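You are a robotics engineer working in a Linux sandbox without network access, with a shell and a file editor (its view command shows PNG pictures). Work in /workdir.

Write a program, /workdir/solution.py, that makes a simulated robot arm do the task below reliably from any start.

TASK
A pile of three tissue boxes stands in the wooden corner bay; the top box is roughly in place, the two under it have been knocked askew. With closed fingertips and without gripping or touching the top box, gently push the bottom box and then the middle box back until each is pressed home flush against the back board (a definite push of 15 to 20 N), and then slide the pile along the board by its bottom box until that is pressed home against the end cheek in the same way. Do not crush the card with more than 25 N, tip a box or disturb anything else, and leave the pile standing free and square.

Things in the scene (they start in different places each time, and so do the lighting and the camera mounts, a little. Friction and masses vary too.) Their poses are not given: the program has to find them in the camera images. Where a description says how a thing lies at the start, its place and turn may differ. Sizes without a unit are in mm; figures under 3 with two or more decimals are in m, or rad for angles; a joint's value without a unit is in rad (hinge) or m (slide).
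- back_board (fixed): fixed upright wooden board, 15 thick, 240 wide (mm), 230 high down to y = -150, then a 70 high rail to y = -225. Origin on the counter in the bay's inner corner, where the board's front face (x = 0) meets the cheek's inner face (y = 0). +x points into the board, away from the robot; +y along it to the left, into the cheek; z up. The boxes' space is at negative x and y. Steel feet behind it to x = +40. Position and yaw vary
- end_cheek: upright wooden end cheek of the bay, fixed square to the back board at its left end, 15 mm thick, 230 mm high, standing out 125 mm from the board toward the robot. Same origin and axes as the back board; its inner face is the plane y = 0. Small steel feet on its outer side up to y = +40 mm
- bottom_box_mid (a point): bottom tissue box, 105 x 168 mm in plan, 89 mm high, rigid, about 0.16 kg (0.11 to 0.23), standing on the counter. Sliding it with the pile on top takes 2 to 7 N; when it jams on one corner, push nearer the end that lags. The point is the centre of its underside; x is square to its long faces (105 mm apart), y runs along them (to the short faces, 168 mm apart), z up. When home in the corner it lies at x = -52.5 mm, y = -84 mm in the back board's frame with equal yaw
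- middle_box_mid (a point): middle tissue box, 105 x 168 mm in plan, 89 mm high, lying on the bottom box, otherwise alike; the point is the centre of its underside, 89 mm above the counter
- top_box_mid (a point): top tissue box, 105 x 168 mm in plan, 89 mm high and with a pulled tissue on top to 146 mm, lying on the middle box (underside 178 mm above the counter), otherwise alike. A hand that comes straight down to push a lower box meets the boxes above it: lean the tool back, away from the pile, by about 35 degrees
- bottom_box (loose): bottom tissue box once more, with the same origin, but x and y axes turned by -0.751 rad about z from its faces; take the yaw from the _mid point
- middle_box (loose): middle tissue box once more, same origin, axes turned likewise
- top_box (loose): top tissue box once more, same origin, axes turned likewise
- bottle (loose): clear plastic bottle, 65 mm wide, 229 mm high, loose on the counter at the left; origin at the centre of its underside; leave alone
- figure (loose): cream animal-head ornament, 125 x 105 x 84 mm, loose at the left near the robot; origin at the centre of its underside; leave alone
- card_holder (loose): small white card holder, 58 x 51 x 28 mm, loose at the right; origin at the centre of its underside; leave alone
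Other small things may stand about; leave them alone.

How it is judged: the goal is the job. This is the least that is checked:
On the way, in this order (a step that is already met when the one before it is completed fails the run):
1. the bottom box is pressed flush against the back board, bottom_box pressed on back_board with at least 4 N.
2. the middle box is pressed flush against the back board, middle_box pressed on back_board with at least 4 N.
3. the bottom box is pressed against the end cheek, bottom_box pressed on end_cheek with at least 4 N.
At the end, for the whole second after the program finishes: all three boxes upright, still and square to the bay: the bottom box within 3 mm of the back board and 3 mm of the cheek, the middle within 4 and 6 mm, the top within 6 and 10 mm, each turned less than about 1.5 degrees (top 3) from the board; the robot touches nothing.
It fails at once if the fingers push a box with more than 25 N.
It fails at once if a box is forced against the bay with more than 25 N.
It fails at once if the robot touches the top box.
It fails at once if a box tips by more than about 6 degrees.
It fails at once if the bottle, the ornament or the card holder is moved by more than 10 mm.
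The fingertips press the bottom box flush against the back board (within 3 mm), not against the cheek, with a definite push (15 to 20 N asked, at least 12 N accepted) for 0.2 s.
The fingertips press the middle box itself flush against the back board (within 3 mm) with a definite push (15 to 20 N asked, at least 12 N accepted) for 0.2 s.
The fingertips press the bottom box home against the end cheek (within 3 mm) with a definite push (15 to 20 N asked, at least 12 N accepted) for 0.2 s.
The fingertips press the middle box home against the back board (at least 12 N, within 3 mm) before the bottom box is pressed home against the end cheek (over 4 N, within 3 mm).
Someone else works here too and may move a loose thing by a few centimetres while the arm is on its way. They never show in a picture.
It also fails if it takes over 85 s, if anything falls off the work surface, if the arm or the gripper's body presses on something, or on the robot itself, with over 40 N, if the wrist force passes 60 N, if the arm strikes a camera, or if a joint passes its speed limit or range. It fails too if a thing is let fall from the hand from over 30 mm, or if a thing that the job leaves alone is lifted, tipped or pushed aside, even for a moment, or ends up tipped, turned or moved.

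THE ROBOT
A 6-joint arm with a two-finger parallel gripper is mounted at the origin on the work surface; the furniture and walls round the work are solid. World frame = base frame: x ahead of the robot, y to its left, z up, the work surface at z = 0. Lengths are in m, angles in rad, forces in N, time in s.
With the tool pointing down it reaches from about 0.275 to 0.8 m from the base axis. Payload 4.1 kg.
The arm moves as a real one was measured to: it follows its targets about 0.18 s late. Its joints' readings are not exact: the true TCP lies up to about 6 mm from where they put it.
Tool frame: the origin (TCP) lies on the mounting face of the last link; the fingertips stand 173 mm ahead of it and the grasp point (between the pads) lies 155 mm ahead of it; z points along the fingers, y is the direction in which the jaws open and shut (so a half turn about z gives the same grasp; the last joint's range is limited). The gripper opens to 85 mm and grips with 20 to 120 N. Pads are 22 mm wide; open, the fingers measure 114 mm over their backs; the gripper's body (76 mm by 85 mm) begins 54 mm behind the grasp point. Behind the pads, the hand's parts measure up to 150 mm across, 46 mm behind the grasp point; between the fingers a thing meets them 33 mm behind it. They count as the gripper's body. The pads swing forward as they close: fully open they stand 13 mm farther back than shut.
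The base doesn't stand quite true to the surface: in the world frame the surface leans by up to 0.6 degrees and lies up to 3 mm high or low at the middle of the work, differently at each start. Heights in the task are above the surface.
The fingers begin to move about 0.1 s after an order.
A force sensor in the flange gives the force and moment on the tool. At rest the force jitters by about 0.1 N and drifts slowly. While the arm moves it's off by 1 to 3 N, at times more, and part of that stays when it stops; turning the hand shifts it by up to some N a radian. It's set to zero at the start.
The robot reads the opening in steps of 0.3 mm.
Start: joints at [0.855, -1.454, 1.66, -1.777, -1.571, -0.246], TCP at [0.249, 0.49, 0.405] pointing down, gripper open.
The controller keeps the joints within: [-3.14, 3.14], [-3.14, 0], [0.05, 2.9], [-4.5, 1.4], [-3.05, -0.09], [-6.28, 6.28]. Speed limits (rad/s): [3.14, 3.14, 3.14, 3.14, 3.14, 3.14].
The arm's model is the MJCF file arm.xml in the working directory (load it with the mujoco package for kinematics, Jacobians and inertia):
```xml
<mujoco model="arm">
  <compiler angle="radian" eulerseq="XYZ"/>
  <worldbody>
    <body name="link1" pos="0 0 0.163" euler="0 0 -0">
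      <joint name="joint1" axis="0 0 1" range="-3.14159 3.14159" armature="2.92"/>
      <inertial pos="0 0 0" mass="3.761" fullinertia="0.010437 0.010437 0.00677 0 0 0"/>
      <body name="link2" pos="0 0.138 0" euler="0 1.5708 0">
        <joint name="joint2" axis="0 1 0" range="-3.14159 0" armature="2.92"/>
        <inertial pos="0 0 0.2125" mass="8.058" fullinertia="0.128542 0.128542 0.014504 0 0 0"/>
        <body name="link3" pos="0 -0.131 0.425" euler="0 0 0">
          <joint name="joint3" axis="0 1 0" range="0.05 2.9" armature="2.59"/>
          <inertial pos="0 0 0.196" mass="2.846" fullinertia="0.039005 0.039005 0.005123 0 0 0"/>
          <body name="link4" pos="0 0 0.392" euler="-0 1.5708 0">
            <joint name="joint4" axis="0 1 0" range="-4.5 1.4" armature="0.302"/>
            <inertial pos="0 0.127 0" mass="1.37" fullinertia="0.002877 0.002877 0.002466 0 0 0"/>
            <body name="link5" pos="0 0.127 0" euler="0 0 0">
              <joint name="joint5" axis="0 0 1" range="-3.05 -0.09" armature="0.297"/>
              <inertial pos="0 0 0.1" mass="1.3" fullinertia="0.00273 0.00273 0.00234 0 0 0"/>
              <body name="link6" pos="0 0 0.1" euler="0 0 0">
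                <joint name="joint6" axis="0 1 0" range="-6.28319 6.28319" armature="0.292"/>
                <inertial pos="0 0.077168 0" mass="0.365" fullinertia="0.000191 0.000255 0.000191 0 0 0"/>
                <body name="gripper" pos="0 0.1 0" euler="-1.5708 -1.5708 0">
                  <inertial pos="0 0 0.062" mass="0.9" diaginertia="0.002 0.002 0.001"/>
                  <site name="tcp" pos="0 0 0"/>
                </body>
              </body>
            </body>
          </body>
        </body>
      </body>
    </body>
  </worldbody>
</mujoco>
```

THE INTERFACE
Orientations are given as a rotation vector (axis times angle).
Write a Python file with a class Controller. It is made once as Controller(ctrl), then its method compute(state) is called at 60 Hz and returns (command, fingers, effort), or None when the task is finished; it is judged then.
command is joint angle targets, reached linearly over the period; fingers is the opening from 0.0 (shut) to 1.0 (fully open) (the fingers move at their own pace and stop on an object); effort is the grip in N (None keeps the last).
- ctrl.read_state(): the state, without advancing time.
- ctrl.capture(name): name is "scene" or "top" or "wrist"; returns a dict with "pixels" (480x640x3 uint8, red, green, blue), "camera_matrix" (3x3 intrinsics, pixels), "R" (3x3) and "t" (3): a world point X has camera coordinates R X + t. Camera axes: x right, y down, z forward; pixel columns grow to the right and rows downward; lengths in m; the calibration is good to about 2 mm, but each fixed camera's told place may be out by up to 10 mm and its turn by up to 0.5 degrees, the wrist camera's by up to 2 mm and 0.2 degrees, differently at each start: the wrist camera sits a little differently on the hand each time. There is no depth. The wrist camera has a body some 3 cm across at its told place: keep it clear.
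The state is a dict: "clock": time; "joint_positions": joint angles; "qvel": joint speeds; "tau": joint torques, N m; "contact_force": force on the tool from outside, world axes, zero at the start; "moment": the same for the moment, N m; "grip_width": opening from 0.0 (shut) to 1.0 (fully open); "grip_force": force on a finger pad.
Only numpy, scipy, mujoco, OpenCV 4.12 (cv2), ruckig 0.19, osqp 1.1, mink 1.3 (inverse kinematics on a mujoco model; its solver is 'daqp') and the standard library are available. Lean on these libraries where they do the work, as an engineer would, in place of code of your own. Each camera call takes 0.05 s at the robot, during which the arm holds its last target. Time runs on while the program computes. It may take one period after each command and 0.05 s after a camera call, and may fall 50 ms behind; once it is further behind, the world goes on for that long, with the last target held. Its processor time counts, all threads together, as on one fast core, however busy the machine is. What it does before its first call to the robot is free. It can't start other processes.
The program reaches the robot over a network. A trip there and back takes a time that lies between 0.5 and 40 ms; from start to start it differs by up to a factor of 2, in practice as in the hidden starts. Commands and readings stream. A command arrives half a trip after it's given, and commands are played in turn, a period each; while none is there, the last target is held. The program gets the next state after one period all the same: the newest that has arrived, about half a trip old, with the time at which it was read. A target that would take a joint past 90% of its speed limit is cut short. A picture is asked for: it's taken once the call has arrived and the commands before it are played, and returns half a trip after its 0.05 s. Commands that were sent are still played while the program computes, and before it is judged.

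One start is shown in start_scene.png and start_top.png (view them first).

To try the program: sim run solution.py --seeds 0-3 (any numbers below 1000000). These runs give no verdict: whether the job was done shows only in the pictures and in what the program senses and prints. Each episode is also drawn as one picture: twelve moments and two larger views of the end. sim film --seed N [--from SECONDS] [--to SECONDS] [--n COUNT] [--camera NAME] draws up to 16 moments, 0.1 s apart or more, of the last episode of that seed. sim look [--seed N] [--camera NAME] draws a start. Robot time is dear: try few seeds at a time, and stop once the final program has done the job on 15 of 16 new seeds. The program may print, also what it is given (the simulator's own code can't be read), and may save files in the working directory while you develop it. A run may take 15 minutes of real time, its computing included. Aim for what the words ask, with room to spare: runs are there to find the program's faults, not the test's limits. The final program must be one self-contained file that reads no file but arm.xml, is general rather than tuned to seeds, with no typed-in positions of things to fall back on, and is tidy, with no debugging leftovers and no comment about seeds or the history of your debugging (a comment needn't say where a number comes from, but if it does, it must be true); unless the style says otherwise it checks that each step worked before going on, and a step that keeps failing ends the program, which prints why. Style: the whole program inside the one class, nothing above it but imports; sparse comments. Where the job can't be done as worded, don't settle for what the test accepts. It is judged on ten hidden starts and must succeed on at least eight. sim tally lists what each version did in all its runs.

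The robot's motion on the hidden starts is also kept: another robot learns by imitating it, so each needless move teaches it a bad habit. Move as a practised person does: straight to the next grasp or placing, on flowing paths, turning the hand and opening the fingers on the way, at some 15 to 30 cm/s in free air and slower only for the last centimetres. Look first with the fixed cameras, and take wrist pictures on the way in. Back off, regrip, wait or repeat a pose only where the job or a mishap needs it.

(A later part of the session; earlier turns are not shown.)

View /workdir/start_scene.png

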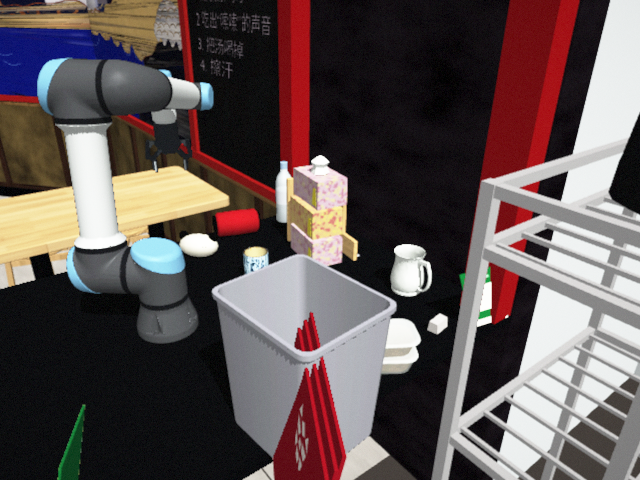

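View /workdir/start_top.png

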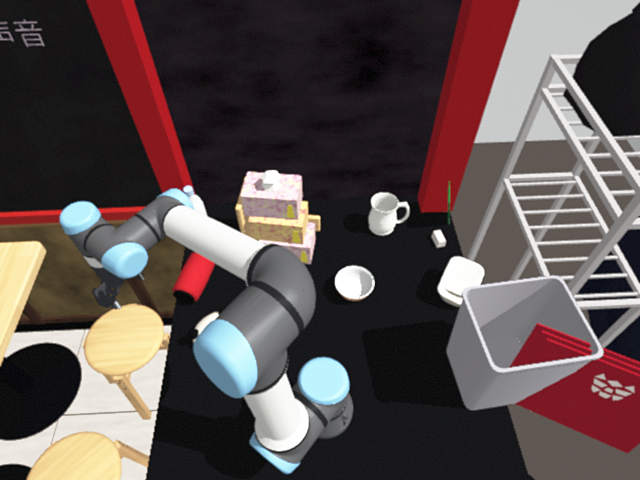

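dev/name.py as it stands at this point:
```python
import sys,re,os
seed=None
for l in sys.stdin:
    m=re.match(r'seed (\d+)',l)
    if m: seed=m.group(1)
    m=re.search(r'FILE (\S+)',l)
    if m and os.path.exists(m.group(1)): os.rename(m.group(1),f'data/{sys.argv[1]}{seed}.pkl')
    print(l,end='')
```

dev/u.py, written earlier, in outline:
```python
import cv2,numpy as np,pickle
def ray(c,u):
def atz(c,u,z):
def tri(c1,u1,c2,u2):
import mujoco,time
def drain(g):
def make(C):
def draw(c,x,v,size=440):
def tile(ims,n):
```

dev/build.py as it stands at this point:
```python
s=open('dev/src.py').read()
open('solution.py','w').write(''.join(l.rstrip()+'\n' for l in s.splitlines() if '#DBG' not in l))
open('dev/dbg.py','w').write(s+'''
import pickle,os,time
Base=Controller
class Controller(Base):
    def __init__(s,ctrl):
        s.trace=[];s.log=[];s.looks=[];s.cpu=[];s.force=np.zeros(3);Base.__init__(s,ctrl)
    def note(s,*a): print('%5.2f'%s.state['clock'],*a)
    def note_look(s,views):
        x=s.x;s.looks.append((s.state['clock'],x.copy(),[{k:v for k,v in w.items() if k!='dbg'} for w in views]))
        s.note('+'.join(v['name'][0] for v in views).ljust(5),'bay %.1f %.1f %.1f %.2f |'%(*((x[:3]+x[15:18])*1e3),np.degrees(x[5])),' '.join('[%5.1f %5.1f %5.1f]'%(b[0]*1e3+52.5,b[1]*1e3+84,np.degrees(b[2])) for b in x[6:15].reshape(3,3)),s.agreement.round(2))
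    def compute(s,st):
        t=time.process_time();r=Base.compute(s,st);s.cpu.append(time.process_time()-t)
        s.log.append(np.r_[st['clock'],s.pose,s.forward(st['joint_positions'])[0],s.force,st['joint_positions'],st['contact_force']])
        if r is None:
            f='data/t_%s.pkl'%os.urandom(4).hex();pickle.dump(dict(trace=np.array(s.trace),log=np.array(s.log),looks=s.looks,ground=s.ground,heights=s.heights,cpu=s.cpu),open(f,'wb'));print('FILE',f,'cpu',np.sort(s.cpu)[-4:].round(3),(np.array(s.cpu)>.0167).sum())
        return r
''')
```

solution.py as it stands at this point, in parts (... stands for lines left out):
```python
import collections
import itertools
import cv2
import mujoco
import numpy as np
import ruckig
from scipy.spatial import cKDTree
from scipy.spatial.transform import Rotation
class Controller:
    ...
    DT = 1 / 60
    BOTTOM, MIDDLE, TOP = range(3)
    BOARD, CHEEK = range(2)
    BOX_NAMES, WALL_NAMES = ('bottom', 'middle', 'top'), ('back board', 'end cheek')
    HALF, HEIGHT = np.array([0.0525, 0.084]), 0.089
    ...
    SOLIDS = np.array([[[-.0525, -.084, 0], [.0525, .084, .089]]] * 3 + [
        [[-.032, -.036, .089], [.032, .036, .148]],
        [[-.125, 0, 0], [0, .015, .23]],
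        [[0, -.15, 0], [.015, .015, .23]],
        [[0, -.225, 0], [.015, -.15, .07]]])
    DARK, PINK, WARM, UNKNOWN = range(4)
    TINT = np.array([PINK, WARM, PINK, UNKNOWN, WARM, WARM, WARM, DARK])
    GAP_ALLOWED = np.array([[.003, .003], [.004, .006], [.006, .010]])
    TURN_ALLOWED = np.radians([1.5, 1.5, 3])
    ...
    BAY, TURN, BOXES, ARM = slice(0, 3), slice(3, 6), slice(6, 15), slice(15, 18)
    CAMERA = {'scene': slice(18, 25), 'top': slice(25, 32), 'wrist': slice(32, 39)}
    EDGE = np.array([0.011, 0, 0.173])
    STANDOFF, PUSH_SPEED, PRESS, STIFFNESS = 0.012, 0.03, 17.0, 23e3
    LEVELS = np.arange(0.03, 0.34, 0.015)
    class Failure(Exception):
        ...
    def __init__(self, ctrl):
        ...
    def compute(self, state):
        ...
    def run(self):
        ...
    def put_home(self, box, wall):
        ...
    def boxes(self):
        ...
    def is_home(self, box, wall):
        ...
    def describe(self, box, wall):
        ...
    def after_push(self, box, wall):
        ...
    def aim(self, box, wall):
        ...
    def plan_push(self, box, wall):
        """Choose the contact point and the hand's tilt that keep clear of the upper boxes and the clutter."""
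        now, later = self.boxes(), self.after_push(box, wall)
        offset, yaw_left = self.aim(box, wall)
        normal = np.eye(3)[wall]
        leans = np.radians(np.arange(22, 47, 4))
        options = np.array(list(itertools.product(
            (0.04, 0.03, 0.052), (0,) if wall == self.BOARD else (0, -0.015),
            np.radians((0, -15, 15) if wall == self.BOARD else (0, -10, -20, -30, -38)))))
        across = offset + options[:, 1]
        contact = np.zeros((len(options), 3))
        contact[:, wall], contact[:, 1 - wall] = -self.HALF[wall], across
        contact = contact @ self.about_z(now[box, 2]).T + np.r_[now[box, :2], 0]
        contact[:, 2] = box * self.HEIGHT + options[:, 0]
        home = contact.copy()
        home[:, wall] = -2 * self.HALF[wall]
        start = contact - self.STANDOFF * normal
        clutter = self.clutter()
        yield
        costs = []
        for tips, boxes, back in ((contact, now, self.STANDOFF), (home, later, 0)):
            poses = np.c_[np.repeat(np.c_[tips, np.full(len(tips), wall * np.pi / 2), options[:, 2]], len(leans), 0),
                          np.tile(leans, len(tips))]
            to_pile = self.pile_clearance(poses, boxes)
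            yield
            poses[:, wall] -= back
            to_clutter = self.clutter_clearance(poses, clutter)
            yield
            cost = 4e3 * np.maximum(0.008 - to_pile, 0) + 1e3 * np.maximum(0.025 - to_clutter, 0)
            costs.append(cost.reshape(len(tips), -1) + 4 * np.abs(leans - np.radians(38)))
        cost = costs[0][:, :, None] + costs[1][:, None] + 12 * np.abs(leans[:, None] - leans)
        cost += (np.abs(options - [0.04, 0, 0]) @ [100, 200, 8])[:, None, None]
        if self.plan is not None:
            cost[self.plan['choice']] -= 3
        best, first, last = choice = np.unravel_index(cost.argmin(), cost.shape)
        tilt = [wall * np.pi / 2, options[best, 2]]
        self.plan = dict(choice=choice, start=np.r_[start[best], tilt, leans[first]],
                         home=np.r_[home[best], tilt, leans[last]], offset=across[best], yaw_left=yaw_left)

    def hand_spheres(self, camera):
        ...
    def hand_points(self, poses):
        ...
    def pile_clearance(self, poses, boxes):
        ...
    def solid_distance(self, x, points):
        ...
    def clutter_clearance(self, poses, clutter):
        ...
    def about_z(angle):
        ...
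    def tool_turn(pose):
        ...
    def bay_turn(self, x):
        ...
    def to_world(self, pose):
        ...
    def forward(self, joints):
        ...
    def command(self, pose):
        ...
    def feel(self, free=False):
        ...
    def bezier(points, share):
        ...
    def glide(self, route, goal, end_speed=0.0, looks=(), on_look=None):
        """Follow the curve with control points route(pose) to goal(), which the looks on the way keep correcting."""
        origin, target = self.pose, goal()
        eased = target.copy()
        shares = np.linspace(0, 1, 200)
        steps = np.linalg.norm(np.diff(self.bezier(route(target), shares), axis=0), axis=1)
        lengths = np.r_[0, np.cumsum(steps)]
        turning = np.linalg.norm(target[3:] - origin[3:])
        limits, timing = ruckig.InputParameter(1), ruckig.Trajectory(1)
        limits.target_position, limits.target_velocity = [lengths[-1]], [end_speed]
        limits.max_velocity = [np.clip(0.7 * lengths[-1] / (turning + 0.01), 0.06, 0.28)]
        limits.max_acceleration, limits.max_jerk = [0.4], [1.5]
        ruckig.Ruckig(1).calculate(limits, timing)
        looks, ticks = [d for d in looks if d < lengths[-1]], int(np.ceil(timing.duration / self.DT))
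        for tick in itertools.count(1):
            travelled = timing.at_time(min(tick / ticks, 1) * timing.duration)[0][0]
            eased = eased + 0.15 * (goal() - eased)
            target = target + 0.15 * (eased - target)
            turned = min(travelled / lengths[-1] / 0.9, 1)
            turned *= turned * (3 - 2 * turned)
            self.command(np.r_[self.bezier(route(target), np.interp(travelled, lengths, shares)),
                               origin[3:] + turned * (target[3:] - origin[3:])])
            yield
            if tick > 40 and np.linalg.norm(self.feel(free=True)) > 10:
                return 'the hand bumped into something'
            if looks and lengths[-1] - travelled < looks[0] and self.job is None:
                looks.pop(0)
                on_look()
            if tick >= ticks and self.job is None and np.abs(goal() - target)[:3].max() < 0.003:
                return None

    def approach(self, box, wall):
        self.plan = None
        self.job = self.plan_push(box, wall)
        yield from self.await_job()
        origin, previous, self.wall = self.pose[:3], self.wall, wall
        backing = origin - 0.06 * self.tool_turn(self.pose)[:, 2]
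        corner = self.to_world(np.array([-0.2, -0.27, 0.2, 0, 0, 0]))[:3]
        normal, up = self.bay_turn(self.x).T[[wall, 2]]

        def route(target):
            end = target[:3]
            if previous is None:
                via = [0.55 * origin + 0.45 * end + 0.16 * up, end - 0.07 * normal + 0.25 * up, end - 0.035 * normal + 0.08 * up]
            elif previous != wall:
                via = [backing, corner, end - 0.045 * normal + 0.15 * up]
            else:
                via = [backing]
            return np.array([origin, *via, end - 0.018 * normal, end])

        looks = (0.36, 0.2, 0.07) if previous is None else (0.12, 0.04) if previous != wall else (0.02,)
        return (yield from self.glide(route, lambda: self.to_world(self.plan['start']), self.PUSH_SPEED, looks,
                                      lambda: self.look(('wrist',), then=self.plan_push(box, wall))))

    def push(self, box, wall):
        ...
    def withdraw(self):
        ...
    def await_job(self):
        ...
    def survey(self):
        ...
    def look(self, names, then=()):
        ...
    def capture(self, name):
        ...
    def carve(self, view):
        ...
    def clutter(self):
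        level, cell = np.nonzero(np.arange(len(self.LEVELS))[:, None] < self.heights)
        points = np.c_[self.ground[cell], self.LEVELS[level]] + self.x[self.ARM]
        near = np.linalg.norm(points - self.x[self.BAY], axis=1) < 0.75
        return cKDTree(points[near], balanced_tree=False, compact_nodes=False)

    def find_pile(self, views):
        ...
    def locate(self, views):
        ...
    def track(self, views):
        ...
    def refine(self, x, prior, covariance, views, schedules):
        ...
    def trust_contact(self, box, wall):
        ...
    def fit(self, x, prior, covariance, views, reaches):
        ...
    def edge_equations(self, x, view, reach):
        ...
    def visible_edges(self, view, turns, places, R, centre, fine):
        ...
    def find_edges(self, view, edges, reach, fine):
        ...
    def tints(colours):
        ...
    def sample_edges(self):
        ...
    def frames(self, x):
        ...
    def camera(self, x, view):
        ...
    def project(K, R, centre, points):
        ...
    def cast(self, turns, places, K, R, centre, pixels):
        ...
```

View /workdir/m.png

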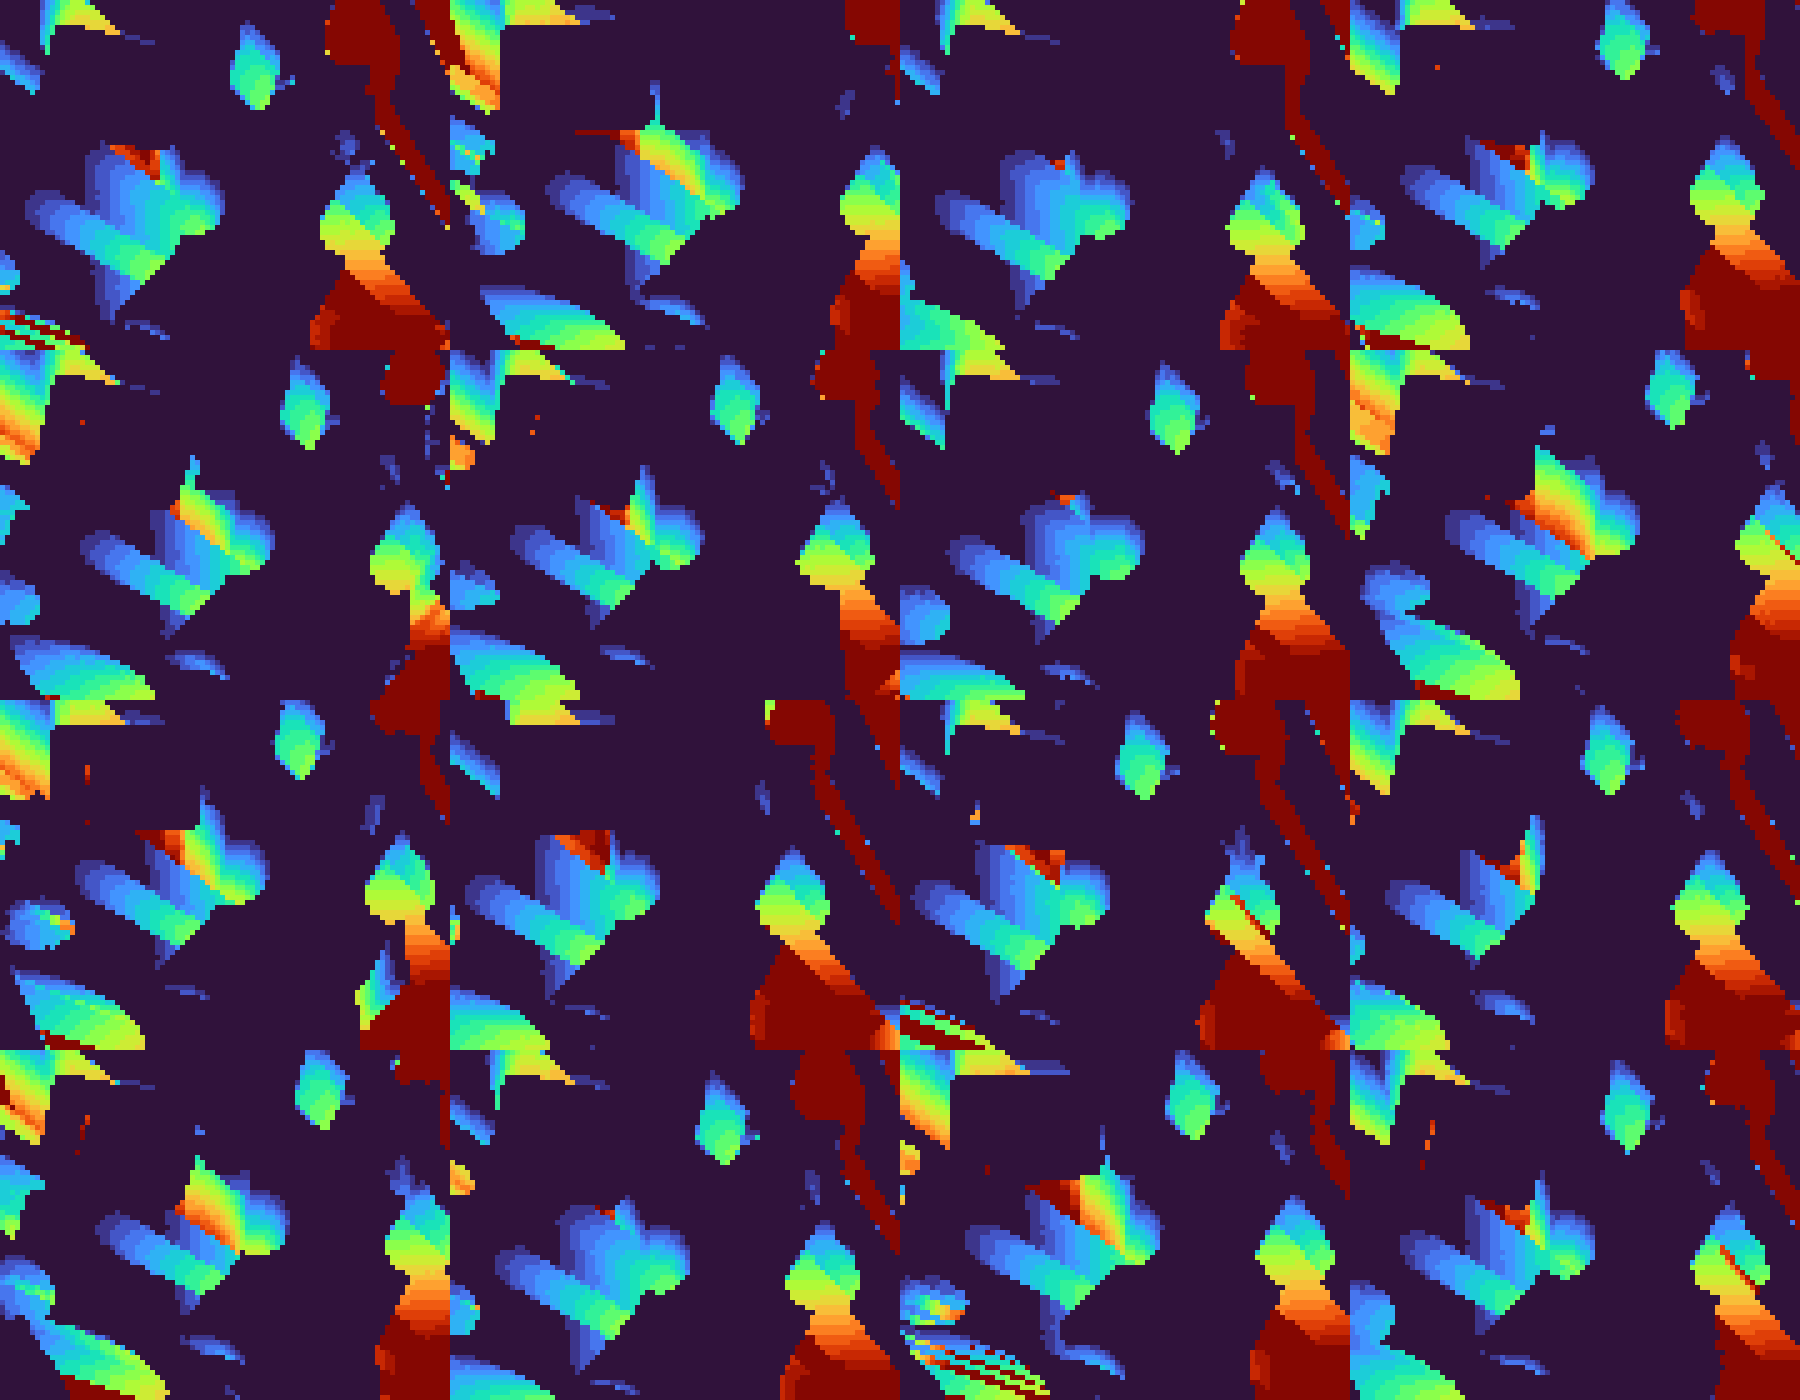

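```bash
cd /workdir; python - <<'E'
s=open('dev/src.py').read()
s=s.replace("""            turned = min(travelled / lengths[-1] / 0.9, 1)
            turned *= turned * (3 - 2 * turned)
""","""            turned = min(travelled / lengths[-1] / 0.92, 1)
            turned *= 0.6 + turned * (1.8 - 1.4 * turned)
""")
s=s.replace("via = [backing, corner, end - 0.045 * normal + 0.15 * up]","via = [backing, corner, end - 0.04 * normal + 0.17 * up, end - 0.02 * normal + 0.08 * up]")
s=s.replace("end - 0.018 * normal, end]","end - 0.012 * normal, end]")
s=s.replace("[-0.2, -0.27, 0.2, 0, 0, 0]","[-0.21, -0.23, 0.19, 0, 0, 0]")
s=s.replace("self.LEVELS[level]] +","self.LEVELS[level] + 0.007] +")
s=s.replace("""            to_clutter = self.clutter_clearance(poses, clutter)
            yield
""","""            to_clutter = np.ones(len(poses))
            for first in range(0, len(poses) if self.wall is not None else 0, 40):
                to_clutter[first:first + 40] = self.clutter_clearance(poses[first:first + 40], clutter)
                yield
""")
open('dev/src.py','w').write(s)
E
python dev/build.py; python dev/t4.py "[0,2,3,10,11,13]" | grep -v s+t; sim run dev/dbg.py --seeds 0-1 | python dev/name.py r
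```

```text
seed 0 0.2865455170000002
 0.00 plan 0 0 off 45 z 40 roll 0 lean 42 42 yawleft 1.4 clear [  17. 1000.   16. 1000.]
   T 3.2 vmax 0.28 qd 1.43 q3 2.54 cpu 0.010 {'can': (29, 'w1'), 'bot': (18, 'pad')}
 0.00 plan 1 0 off -28 z 30 roll -15 lean 38 38 yawleft -5.3 clear [16.  5. 13.  5.]
   T 1.4 vmax 0.15 qd 0.84 q3 2.41 cpu 0.009 {'can': (6, 'w2'), 'bot': (8, 'pad'), 'mid': (15, 'link'), 'top': (28, 'cam')}
 0.00 plan 0 1 off -10 z 40 roll 0 lean 34 38 yawleft 0.0 clear [15. 26. 14. 26.]
   T 3.1 vmax 0.13 qd 1.68 q3 2.47 cpu 0.008 {'mug': (3, 'knuck'), 'bot': (18, 'pad'), 'mid': (5, 'pad'), 'top': (16, 'cam')}
seed 2 0.3876626940000003
 0.00 plan 0 0 off -21 z 40 roll 0 lean 38 38 yawleft 0.0 clear [  13. 1000.   13. 1000.]
   T 3.3 vmax 0.28 qd 1.40 q3 2.58 cpu 0.009 {'bot': (16, 'pad'), 'mid': (27, 'cam')}
 0.00 plan 1 0 off 38 z 40 roll 0 lean 38 38 yawleft 3.7 clear [16. 30. 15. 30.]
   T 1.5 vmax 0.18 qd 0.54 q3 2.45 cpu 0.007 {'can': (19, 'w2'), 'bot': (8, 'pad'), 'mid': (17, 'pad'), 'top': (18, 'cam')}
 0.00 plan 0 1 off -10 z 40 roll 0 lean 42 42 yawleft 0.0 clear [20. 30. 13. 30.]
   T 3.1 vmax 0.15 qd 1.90 q3 2.44 cpu 0.010 {'mug': (-2, 'body'), 'cheek': (20, 'knuck'), 'bot': (20, 'pad'), 'mid': (5, 'pad'), 'top': (18, 'cam')}
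seed 3 0.29476999999999975
 0.00 plan 0 0 off 7 z 40 roll 0 lean 38 38 yawleft 0.0 clear [  14. 1000.   14. 1000.]
   T 3.2 vmax 0.28 qd 1.71 q3 2.73 cpu 0.010 {'can': (3, 'body'), 'bot': (15, 'pad')}
 0.00 plan 1 0 off 9 z 40 roll 0 lean 38 38 yawleft 0.0 clear [15.  6. 15.  5.]
   T 1.4 vmax 0.16 qd 0.66 q3 2.59 cpu 0.007 {'bot': (8, 'pad'), 'mid': (20, 'pad'), 'top': (19, 'cam')}
 0.00 plan 0 1 off -10 z 40 roll 0 lean 30 42 yawleft 0.0 clear [13. 30. 13. 30.]
   T 3.1 vmax 0.14 qd 1.78 q3 2.52 cpu 0.009 {'mug': (17, 'body'), 'bot': (18, 'pad'), 'mid': (6, 'pad'), 'top': (18, 'cam')}
seed 10 0.37057939399999906
 0.00 plan 0 0 off 45 z 40 roll 0 lean 38 38 yawleft 6.4 clear [  14. 1000.   14. 1000.]
   T 3.3 vmax 0.28 qd 1.48 q3 2.63 cpu 0.011 {'bot': (17, 'pad')}
 0.00 plan 1 0 off -3 z 30 roll -15 lean 38 38 yawleft -0.8 clear [15.  3. 14.  5.]
   T 1.3 vmax 0.14 qd 0.72 q3 2.48 cpu 0.009 {'can': (19, 'w2'), 'bot': (8, 'pad'), 'mid': (17, 'pad'), 'top': (18, 'cam')}
 0.00 plan 0 1 off -10 z 40 roll -20 lean 26 46 yawleft 0.0 clear [10. 25. 23. 24.]
   T 3.1 vmax 0.14 qd 1.64 q3 2.49 cpu 0.009 {'mug': (9, 'knuck'), 'cheek': (29, 'knuck'), 'bot': (18, 'pad'), 'mid': (5, 'pad'), 'top': (16, 'cam')}
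seed 11 0.6956392289999993
 0.00 plan 0 0 off -6 z 40 roll 0 lean 38 38 yawleft 0.0 clear [  14. 1000.   14. 1000.]
   T 3.2 vmax 0.28 qd 1.60 q3 2.69 cpu 0.009 {'can': (1, 'body'), 'bot': (17, 'pad')}
 0.00 plan 1 0 off 18 z 40 roll -15 lean 38 38 yawleft 1.6 clear [17. 30. 14. 30.]
   T 1.4 vmax 0.16 qd 0.78 q3 2.54 cpu 0.007 {'bot': (8, 'pad'), 'mid': (17, 'pad'), 'top': (18, 'cam')}
 0.00 plan 0 1 off -10 z 40 roll 0 lean 46 46 yawleft 0.0 clear [23.  6. 13.  5.]
   T 3.1 vmax 0.14 qd 2.00 q3 2.59 cpu 0.007 {'mug': (28, 'knuck'), 'bowl': (19, 'knuck'), 'bin': (29, 'w1'), 'cheek': (21, 'knuck'), 'bot': (18, 'pad'), 'mid': (6, 'pad'), 'top': (16, 'cam')}
seed 13 0.36312410200000045
 0.00 plan 0 0 off -15 z 40 roll 0 lean 38 38 yawleft 0.0 clear [  13. 1000.   13. 1000.]
   T 3.2 vmax 0.28 qd 1.37 q3 2.54 cpu 0.009 {'bot': (15, 'pad')}
 0.00 plan 1 0 off 33 z 40 roll 0 lean 38 38 yawleft 3.5 clear [16. 30. 15. 30.]
   T 1.5 vmax 0.17 qd 0.50 q3 2.40 cpu 0.007 {'can': (19, 'w2'), 'bot': (8, 'pad'), 'mid': (17, 'link'), 'top': (18, 'cam')}
 0.00 plan 0 1 off -10 z 40 roll 0 lean 34 38 yawleft 0.0 clear [15. 26. 14. 30.]
   T 3.1 vmax 0.15 qd 1.76 q3 2.36 cpu 0.010 {'mug': (8, 'body'), 'cheek': (20, 'knuck'), 'bot': (19, 'pad'), 'mid': (6, 'pad'), 'top': (18, 'cam')}
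seed 0: ran (30.12 s, 0.06 s of it while the program computed)
  peaks (forces smoothed over 0.04 s; joint_speed as a share of its limit): {'wrist_N': 16.82, 'joint_speed': 0.53}
  printed:
     0.00 s+t   bay 691.1 119.2 0.5 -14.83 | [-30.4 -45.7   5.7] [-28.9 -13.2  -9.2] [  0.3  -7.7   0.4] [0.61 0.78 0.77 0.83]
     0.34 plan 0 0 off 45 z 40 roll 0 lean 42 42 yawleft 1.5 clear [  17. 1000.   16. 1000.]
     1.97 w     bay 693.7 121.0 0.9 -14.72 | [-29.4 -45.1   5.6] [-29.0 -13.3  -9.3] [  0.2  -7.7   0.4] [0.88 0.5  0.5  0.55]
     2.03 plan 0 0 off 45 z 52 roll -15 lean 34 42 yawleft 1.5 clear [12. 17. 10.  8.]
     2.64 w     bay 691.7 121.5 3.3 -14.71 | [-30.1 -44.2   5.4] [-28.6 -12.3  -9.4] [  0.1  -7.5   0.2] [0.91 0.81 0.9  0.36]
     2.71 plan 0 0 off 45 z 52 roll -15 lean 34 38 yawleft 1.1 clear [12. 30.  8. 30.]
     3.21 w     bay 692.3 121.0 3.3 -14.68 | [-30.6 -43.8   5.3] [-29.3 -12.2  -9.4] [ -0.8  -7.4   0.1] [0.92 0.8  0.79 0.57]
     3.27 plan 0 0 off 45 z 52 roll -15 lean 34 38 yawleft 0.8 clear [12. 30.  8. 30.]
    11.22 pressed 0 0 time 7.5 over 4.8 dist 46.5 peak 17.0 [-16.   -2.4   3.8] [51.3 -0.2  0.7]
    11.59 s+w   bay 691.9 121.4 2.9 -14.60 | [  0.4 -50.7   0.1] [-11.2 -17.0  -7.7] [ -0.1  -8.7   1.9] [0.73 0.78 0.81 0.77]
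    11.68 plan 1 0 off -24 z 40 roll 0 lean 38 38 yawleft -7.3 clear [14. 30. 14. 30.]
    12.75 w     bay 692.5 121.7 3.0 -14.54 | [ -0.3 -50.4   0.3] [-12.2 -16.8  -8.0] [ -1.6  -8.8   1.5] [0.89 0.88 0.82 0.81]
    12.82 plan 1 0 off -24 z 40 roll 0 lean 38 38 yawleft -7.5 clear [14. 30. 14. 30.]
    16.88 pressed 1 0 time 3.9 over -0.3 dist 31.6 peak 17.0 [-15.8  -1.5   4.4] [31.3  0.   0.5]
    17.25 s+w   bay 691.9 121.9 3.5 -14.43 | [  0.5 -50.8   0.2] [  0.6 -17.4   0.4] [ -1.6 -10.0   2.3] [0.73 0.8  0.83 0.76]
    17.40 plan 0 1 off -10 z 40 roll -10 lean 38 38 yawleft 0.0 clear [18. 26. 14. 30.]
    19.27 w     bay 693.5 120.0 4.2 -14.28 | [  0.3 -51.3  -0.1] [  0.8 -17.8   0.1] [ -1.4 -10.5   2.2] [0.86 0.71 0.85 0.66]
    19.40 plan 0 1 off -10 z 40 roll -10 lean 38 38 yawleft 0.0 clear [18. 25. 14. 30.]
    19.98 w     bay 693.9 119.9 4.4 -14.28 | [  0.9 -51.1  -0.0] [  0.8 -17.3   0.1] [ -1.5 -10.4   2.2] [0.73 0.87 0.5  0.84]
    20.11 plan 0 1 off -10 z 40 roll -10 lean 38 38 yawleft 0.0 clear [18. 25. 14. 30.]
    26.34 pressed 0 1 time 6.0 over 0.4 dist 67.7 peak 16.5 [-16.1  -2.9   2. ] [68.1 -0.5  0.1]
    26.71 s+w   bay 694.5 120.1 3.6 -14.29 | [  0.9   0.5  -0.1] [  1.0   0.5  -0.1] [ -3.0  -0.1   0.1] [0.82 0.83 0.82 0.68]
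    28.77 s+t+w bay 695.0 119.8 3.7 -14.28 | [ -0.9  -0.9   0.2] [ -0.1  -1.0  -0.1] [ -3.9  -0.4  -0.0] [0.85 0.79 0.74 0.83]
    Done: the pile stands square in the corner.
    FILE data/t_bc84fe17.pkl cpu [0.025 0.029 0.044 0.46 ] 8
seed 1: ran (29.03 s, 0.05 s of it while the program computed)
  peaks (forces smoothed over 0.04 s; joint_speed as a share of its limit): {'wrist_N': 16.88, 'joint_speed': 0.55}
  printed:
     0.00 s+t   bay 650.2 270.4 -0.1 2.05 | [-37.6 -58.6  -0.8] [-27.6 -23.2   1.0] [ -0.4  -3.4  -0.0] [0.79 0.74 0.8  0.64]
     0.33 plan 0 0 off 28 z 40 roll 0 lean 38 38 yawleft -0.0 clear [  18. 1000.   14. 1000.]
     1.73 w     bay 656.0 264.4 0.8 2.05 | [-37.3 -57.5  -1.5] [-27.9 -22.5   0.8] [ -0.7  -3.3  -0.1] [0.86 0.75 0.5  0.62]
     1.79 plan 0 0 off 25 z 52 roll -15 lean 34 38 yawleft 0.0 clear [16. 19. 14. 16.]
     2.40 w     bay 656.7 262.3 -0.0 1.85 | [-36.6 -56.9  -1.4] [-27.5 -21.0   1.3] [  0.7  -2.2   0.5] [0.75 0.84 0.73 0.66]
     2.47 plan 0 0 off 26 z 52 roll -15 lean 34 38 yawleft 0.0 clear [16. 23. 14. 21.]
     2.97 w     bay 658.2 261.4 -0.5 1.84 | [-37.5 -56.6  -1.3] [-28.7 -20.4   1.3] [ -0.7  -1.4   0.5] [0.76 0.89 0.8  0.7 ]
     3.03 plan 0 0 off 26 z 52 roll -15 lean 34 38 yawleft 0.0 clear [16. 23. 14. 21.]
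    10.53 pressed 0 0 time 7.0 over 4.4 dist 48.8 peak 16.8 [-15.9  -1.6   4.5] [53.3  0.   0.5]
    10.90 s+w   bay 658.1 261.9 -1.6 1.90 | [  0.5 -56.2   0.5] [ -0.5 -21.3   2.0] [ -1.3  -1.4   2.1] [0.85 0.77 0.73 0.63]
    10.98 plan 1 0 off 23 z 40 roll 0 lean 38 38 yawleft 1.5 clear [16. 30. 16. 30.]
    12.03 w     bay 658.3 262.6 -1.6 2.17 | [ -0.3 -56.0   0.1] [ -1.1 -20.6   1.7] [ -1.7  -1.5   1.8] [0.67 0.83 0.81 0.81]
    12.09 plan 1 0 off 23 z 40 roll 0 lean 38 38 yawleft 1.5 clear [16. 30. 16. 30.]
    15.66 pressed 1 0 time 3.4 over -0.6 dist 18.2 peak 16.9 [-16.1  -1.7   4.5] [17.6  0.   0.5]
    16.02 s+w   bay 658.2 262.9 -1.5 2.22 | [  0.3 -56.4   0.2] [  0.6 -22.3   0.4] [  0.5  -1.6   0.3] [0.82 0.77 0.83 0.75]
    16.18 plan 0 1 off -10 z 40 roll 0 lean 38 38 yawleft 0.0 clear [18. 28. 14. 30.]
    18.16 w     bay 658.3 260.6 -1.1 2.29 | [  0.6 -56.7  -0.1] [  0.7 -22.8  -0.1] [  1.9  -2.4   0.2] [0.9  0.72 0.6  0.72]
    18.29 plan 0 1 off -10 z 40 roll 0 lean 38 38 yawleft 0.0 clear [18. 29. 14. 30.]
    18.80 w     bay 658.2 260.3 -1.6 2.28 | [  0.7 -56.5  -0.0] [  1.1 -22.5  -0.2] [  2.0  -2.3   0.2] [0.89 0.85 0.5  0.84]
    18.93 plan 0 1 off -10 z 40 roll 0 lean 38 38 yawleft 0.0 clear [18. 28. 14. 30.]
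    25.25 pressed 0 1 time 6.0 over 0.3 dist 72.4 peak 16.5 [-16.   -2.6   1.8] [72.6 -0.3  0.1]
    25.62 s+w   bay 659.0 260.3 -1.8 2.29 | [ -0.2   0.3   0.3] [  0.3  -0.0  -0.0] [  1.9  -0.0   0.0] [0.86 0.76 0.5  0.41]
    27.68 s+t+w bay 658.9 260.1 -2.3 2.31 | [ -0.3  -0.6   0.2] [ -0.6  -1.0   0.1] [ -0.6  -0.6  -0.0] [0.85 0.78 0.79 0.64]
    Done: the pile stands square in the corner.
    FILE data/t_a073c75b.pkl cpu [0.021 0.032 0.049 0.443] 10
seed 0 drawn, picture: /workdir/pics/film_19_0.png
seed 1 drawn, picture: /workdir/pics/film_19_1.png
2 run
```

View /workdir/pics/film_19_0.png

```bash
cd /workdir; cat > dev/plot.py <<'E'
import sys;sys.path.insert(0,'dev')
from u import *
rows=[]
for s in sys.argv[1:]:
    D=pickle.load(open(f'data/r{s}.pkl','rb'));L=D['log'];T=D['trace'];im=np.full((330,1500,3),255,'uint8')
    X=lambda t:t*40+20
    for f in(0,5,10,15,20,25): cv2.line(im,(0,280-f*10),(1500,280-f*10),(210,210,210))
    for t in range(0,37,2): cv2.putText(im,str(t),(X(t),325),0,.4,(0,0,0))
    def pl(t,y,c): cv2.polylines(im,[np.int32(np.c_[X(t),280-y*10]*16)],False,c,1,cv2.LINE_AA,4)
    pl(L[1:,0],np.linalg.norm(np.diff(L[:,7:10],axis=0),axis=1)/np.maximum(np.diff(L[:,0]),1e-3)*100,(0,0,0))
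    pl(L[:,0],np.linalg.norm(L[:,10:13],axis=1),(200,200,0))
    for seg in np.split(T,np.flatnonzero(np.diff(T[:,0])>.5)+1):
        pl(seg[:,0],-seg[:,8],(0,0,255));pl(seg[:,0],seg[:,9],(0,160,0));pl(seg[:,0],seg[:,10],(255,0,0));pl(seg[:,0],np.clip(seg[:,3]*1e3,-5,27),(200,0,200))
    cv2.putText(im,s,(5,15),0,.5,(0,0,0))
    rows.append(np.hstack([im,cv2.resize(cv2.applyColorMap(np.uint8(D['heights'].reshape(70,90)[::-1,::-1]*12),cv2.COLORMAP_TURBO),(424,330),interpolation=0)]))
cv2.imwrite('m.png',np.vstack(rows))
E
python dev/plot.py 0 1
```

View /workdir/m.png

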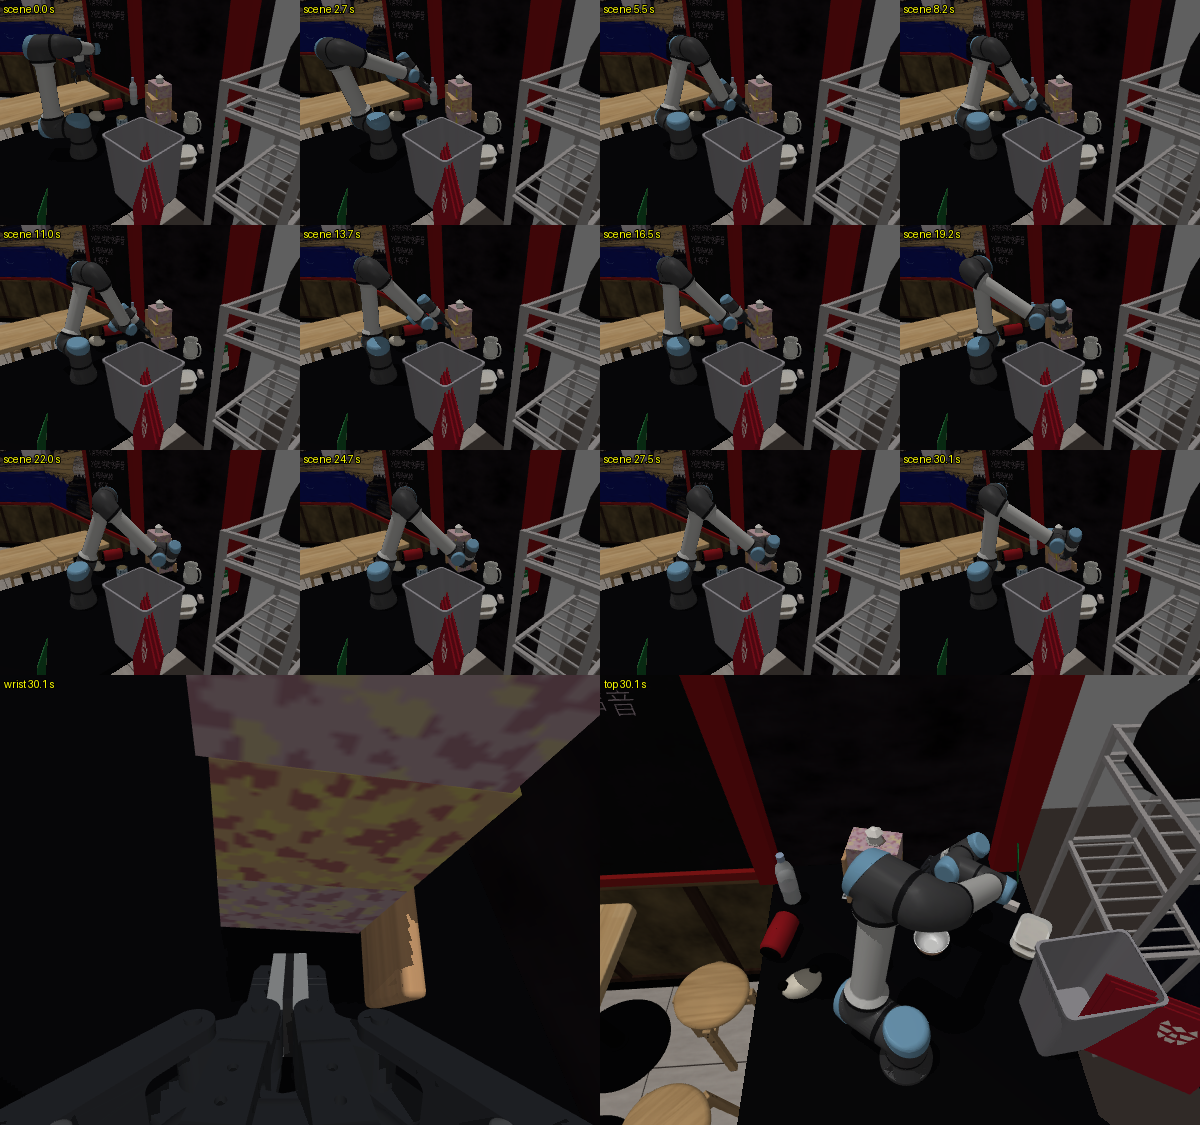

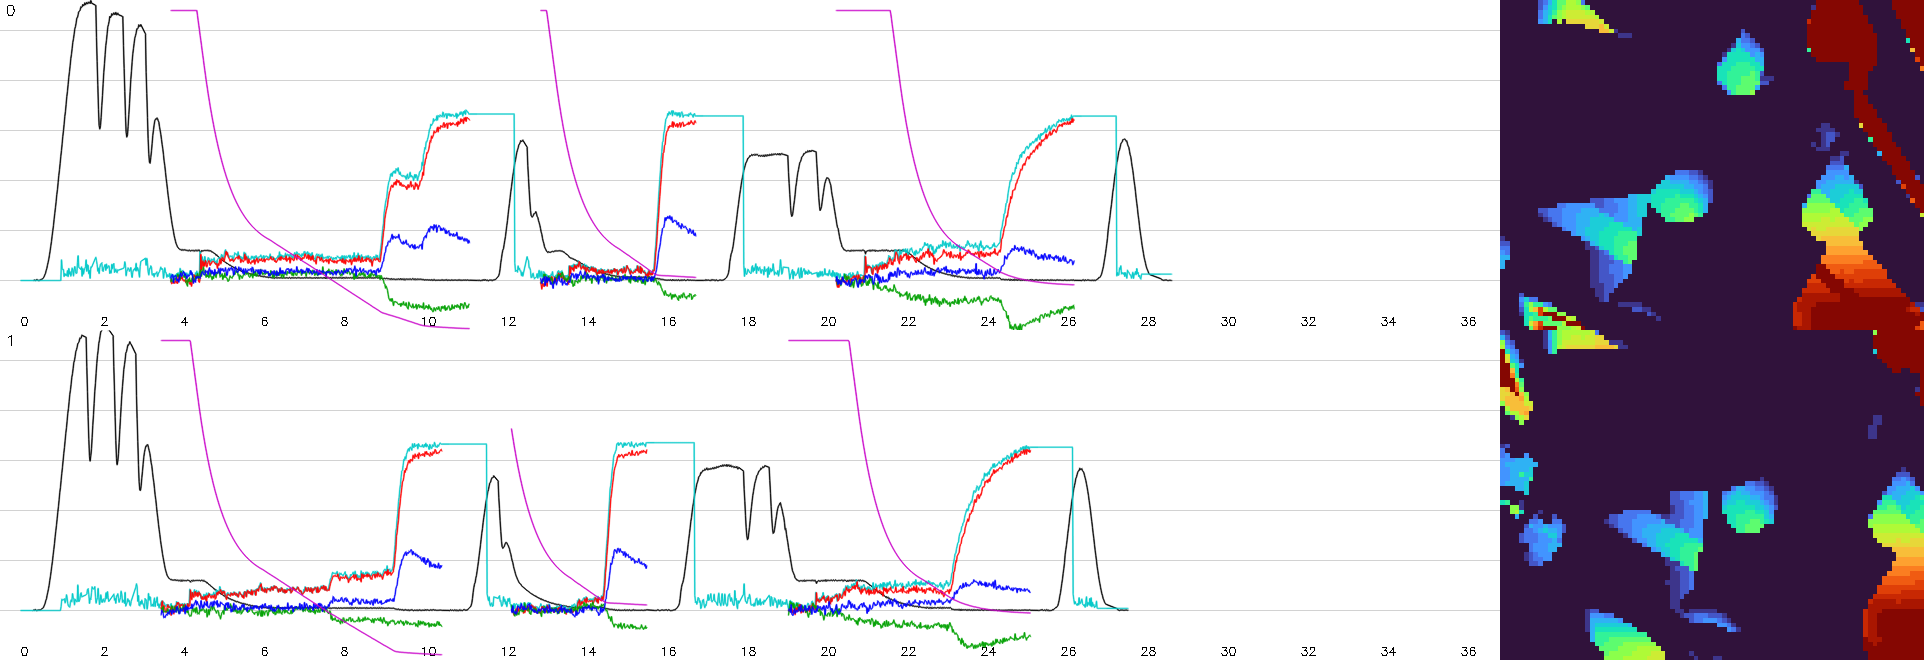

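```bash
cd /workdir; cat > dev/pile.py <<'E'
import sys,mujoco,numpy as np
from multiprocessing import Pool
np.set_printoptions(precision=1,suppress=True,linewidth=160)
def world(B,mu,ms):
    s=f'''<mujoco><option timestep=".002" cone="elliptic" impratio="10" noslip_iterations="3"/><default><geom solref=".005 1"/></default><worldbody><geom type="plane" size="1 1 1" friction="{mu[0]}"/>
<geom type="box" pos="-.0625 .0075 .115" size=".0625 .0075 .115" friction="{mu[1]}"/><geom type="box" pos=".0075 -.0675 .115" size=".0075 .0825 .115" friction="{mu[1]}"/><geom type="box" pos=".0075 -.1875 .035" size=".0075 .0375 .035" friction="{mu[1]}"/>'''
    for i,b in enumerate(B): s+=f'<body pos="{b[0]/1e3-.0525} {b[1]/1e3-.084} {.089*i+.0445}" euler="0 0 {b[2]}"><freejoint/><geom type="box" size=".0525 .084 .0445" mass="{ms[i]}" friction="{mu[2]}"/></body>'
    s+='<body name="f" gravcomp="1"><joint type="slide" axis="1 0 0" damping="200"/><joint type="slide" axis="0 1 0" damping="200"/><joint type="slide" axis="0 0 1" damping="200"/><geom type="sphere" size=".003" pos="-.005 .005 0" mass="1" friction="1" contype="2" conaffinity="1"/><geom type="sphere" size=".003" pos="-.005 -.005 0" mass="1" friction="1"/><geom type="sphere" size=".003" pos=".005 -.005 0" mass=".1" friction="1"/></body></worldbody></mujoco>'
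    s=s.replace('pos="-.005 .005 0"','pos="0 .006 0"').replace('pos="-.005 -.005 0"','pos="0 -.006 0"').replace('<geom type="sphere" size=".003" pos=".005 -.005 0" mass=".1" friction="1"/>','')
    m=mujoco.MjModel.from_xml_string(s);d=mujoco.MjData(m);d.qpos[21:]=[-.4,0,.2];return m,d
def poses(d):
    q=d.qpos[:21].reshape(3,7);return np.c_[q[:,0]*1e3+52.5,q[:,1]*1e3+84,np.degrees(2*np.arctan2(q[:,6],q[:,3]))]
def push(m,d,box,wall,r,lat):
    x,y,a=poses(d)[box]*[1e-3,1e-3,np.pi/180]-[.0525,.084,0];R=np.array([[np.cos(a),-np.sin(a)],[np.sin(a),np.cos(a)]])
    if wall: m.geom_pos[-2:]=[[.006,0,0],[-.006,0,0]]
    p=np.r_[[x,y]+R@([-.0525-.006,r] if wall==0 else [r,-.084-.006]),box*.089+.04];d.qpos[21:]=p;d.qvel[18:]=0;F=0;hold=0;start=p[wall]+.002;home=-.108 if wall==0 else -.171;fm=0
    for i in range(9000):
        f=2e4*(p-d.qpos[21:]);d.qfrc_applied[18:]=f;mujoco.mj_step(m,d);F=-d.qfrc_constraint[18:]
        left=home-p[wall];v=min(.02 if left>.002 else .004,(17-F[wall])*1e-3)
        if left>.004: fm=max(fm,F[wall])
        p[wall]+=v*.002
        if p[wall]>start and left>.001: p[1-wall]+=lat*v*.002
        p[1-wall]-=(F[1-wall]-np.clip(F[1-wall],-2,2))*2e-4*.002
        hold+=F[wall]>16
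        if hold>150:break
    d.qpos[21:]=[-.4,0,.2];d.qvel[18:]=0;d.qfrc_applied[:]=0;mujoco.mj_step(m,d,30);return fm
def aim(P,box,S):
    x,y,a=P[box];a=np.radians(a);free=max(-x-84*abs(a),2);cof=S['cof']*(P[box:,1].mean()-y)
    r=np.clip(cof+a/(S['k']*max(free,15))+S.get('b%d'%box,0),max(-35,(-225,-150)[box]+S.get('sup',25)-(y-84)),45)
    lat=0
    if box==1:
        left=a-(r-cof)*S['k']*free
        lat=S['sw']*np.sign(a)*(left*a>0)+S['anti']*min(1,max(0,(-y-52.5*abs(a)-3))/max(-x-r*-a,5)/max(S['anti'],1e-3))
    else: lat=S.get('lat0',0)
    return r/1e3,lat
def trial(a):
    seed,S=a;g=np.random.default_rng(seed);u=g.uniform
    B=np.array([[u(-43,-28),u(-66,-45),u(-10,10)],[u(-37,-23),u(-23,-11),u(-9,9)],[u(-2.5,-1),u(-8,-2),u(-.6,.6)]])
    m,d=world(B,[u(.3,.7),u(.3,.55),u(.25,.5)],u(.11,.23,3));mujoco.mj_step(m,d,50);o=[B];f=[]
    for box in(0,1): f.append(push(m,d,box,0,*aim(poses(d),box,S)));o.append(poses(d))
    f.append(push(m,d,0,1,S.get('sx',-10)/1e3,S.get('slat',.008)));o.append(poses(d));return np.array(o),f
if __name__=='__main__':
    base=dict(cof=.4,k=.8e-4,sw=0,anti=0)
    with Pool(4) as p:
      for ch in eval(sys.argv[1]):
        R=p.map(trial,[(i,dict(base,**ch)) for i in range(int(sys.argv[2]))]);O=np.array([r[0] for r in R]);F=np.array([r[1] for r in R]);E=O[:,3]
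        bad=(-E[:,:,:2]>[[3,3],[4,6],[6,10]]).any((1,2))|(np.abs(E[:,:,2])>[1.5,1.5,3]).any(1)
        print(ch,'bad',bad.sum(),'top gap pct',np.percentile(-E[:,2,0],[50,80,95,100]),'max gaps',(-E[:,:,:2]).max(0).ravel(),'topyaw',np.percentile(O[:,2,2,2],[0,5,95,100]),'F',F.max(0))
        if len(sys.argv)>3:
            for i in np.argsort(E[:,2,0])[:6]: print(O[i].reshape(4,9),F[i])
E
time python dev/pile.py "[dict(cof=1,k=1.5e-4,sw=.6),{},dict(anti=.3),dict(anti=.6)]" 100
```

```text
{'cof': 1, 'k': 0.00015, 'sw': 0.6} bad 0 top gap pct [0.6 1.7 2.3 4.7] max gaps [0.2 0.1 2.2 0.1 4.7 2.8] topyaw [-1.4 -1.1  1.5  2.5] F [12.9  5.8 13.8]
{} bad 0 top gap pct [0.4 1.1 1.6 3.3] max gaps [2.4 1.3 0.9 0.3 3.3 2.8] topyaw [-1.2 -1.   1.   2.2] F [16.2  7.6 13.7]
{'anti': 0.3} bad 0 top gap pct [0.5 1.1 1.7 2.9] max gaps [2.4 1.3 1.3 0.3 2.9 2.9] topyaw [-1.2 -1.   0.8  1.8] F [16.2  8.2 13.5]
{'anti': 0.6} bad 0 top gap pct [0.4 1.  1.6 2.9] max gaps [2.4 1.3 1.4 0.3 2.9 2.8] topyaw [-1.2 -1.   0.7  1.5] F [16.2  8.7 13.2]

real	4m12.113s
user	14m40.590s
sys	0m0.377s
```

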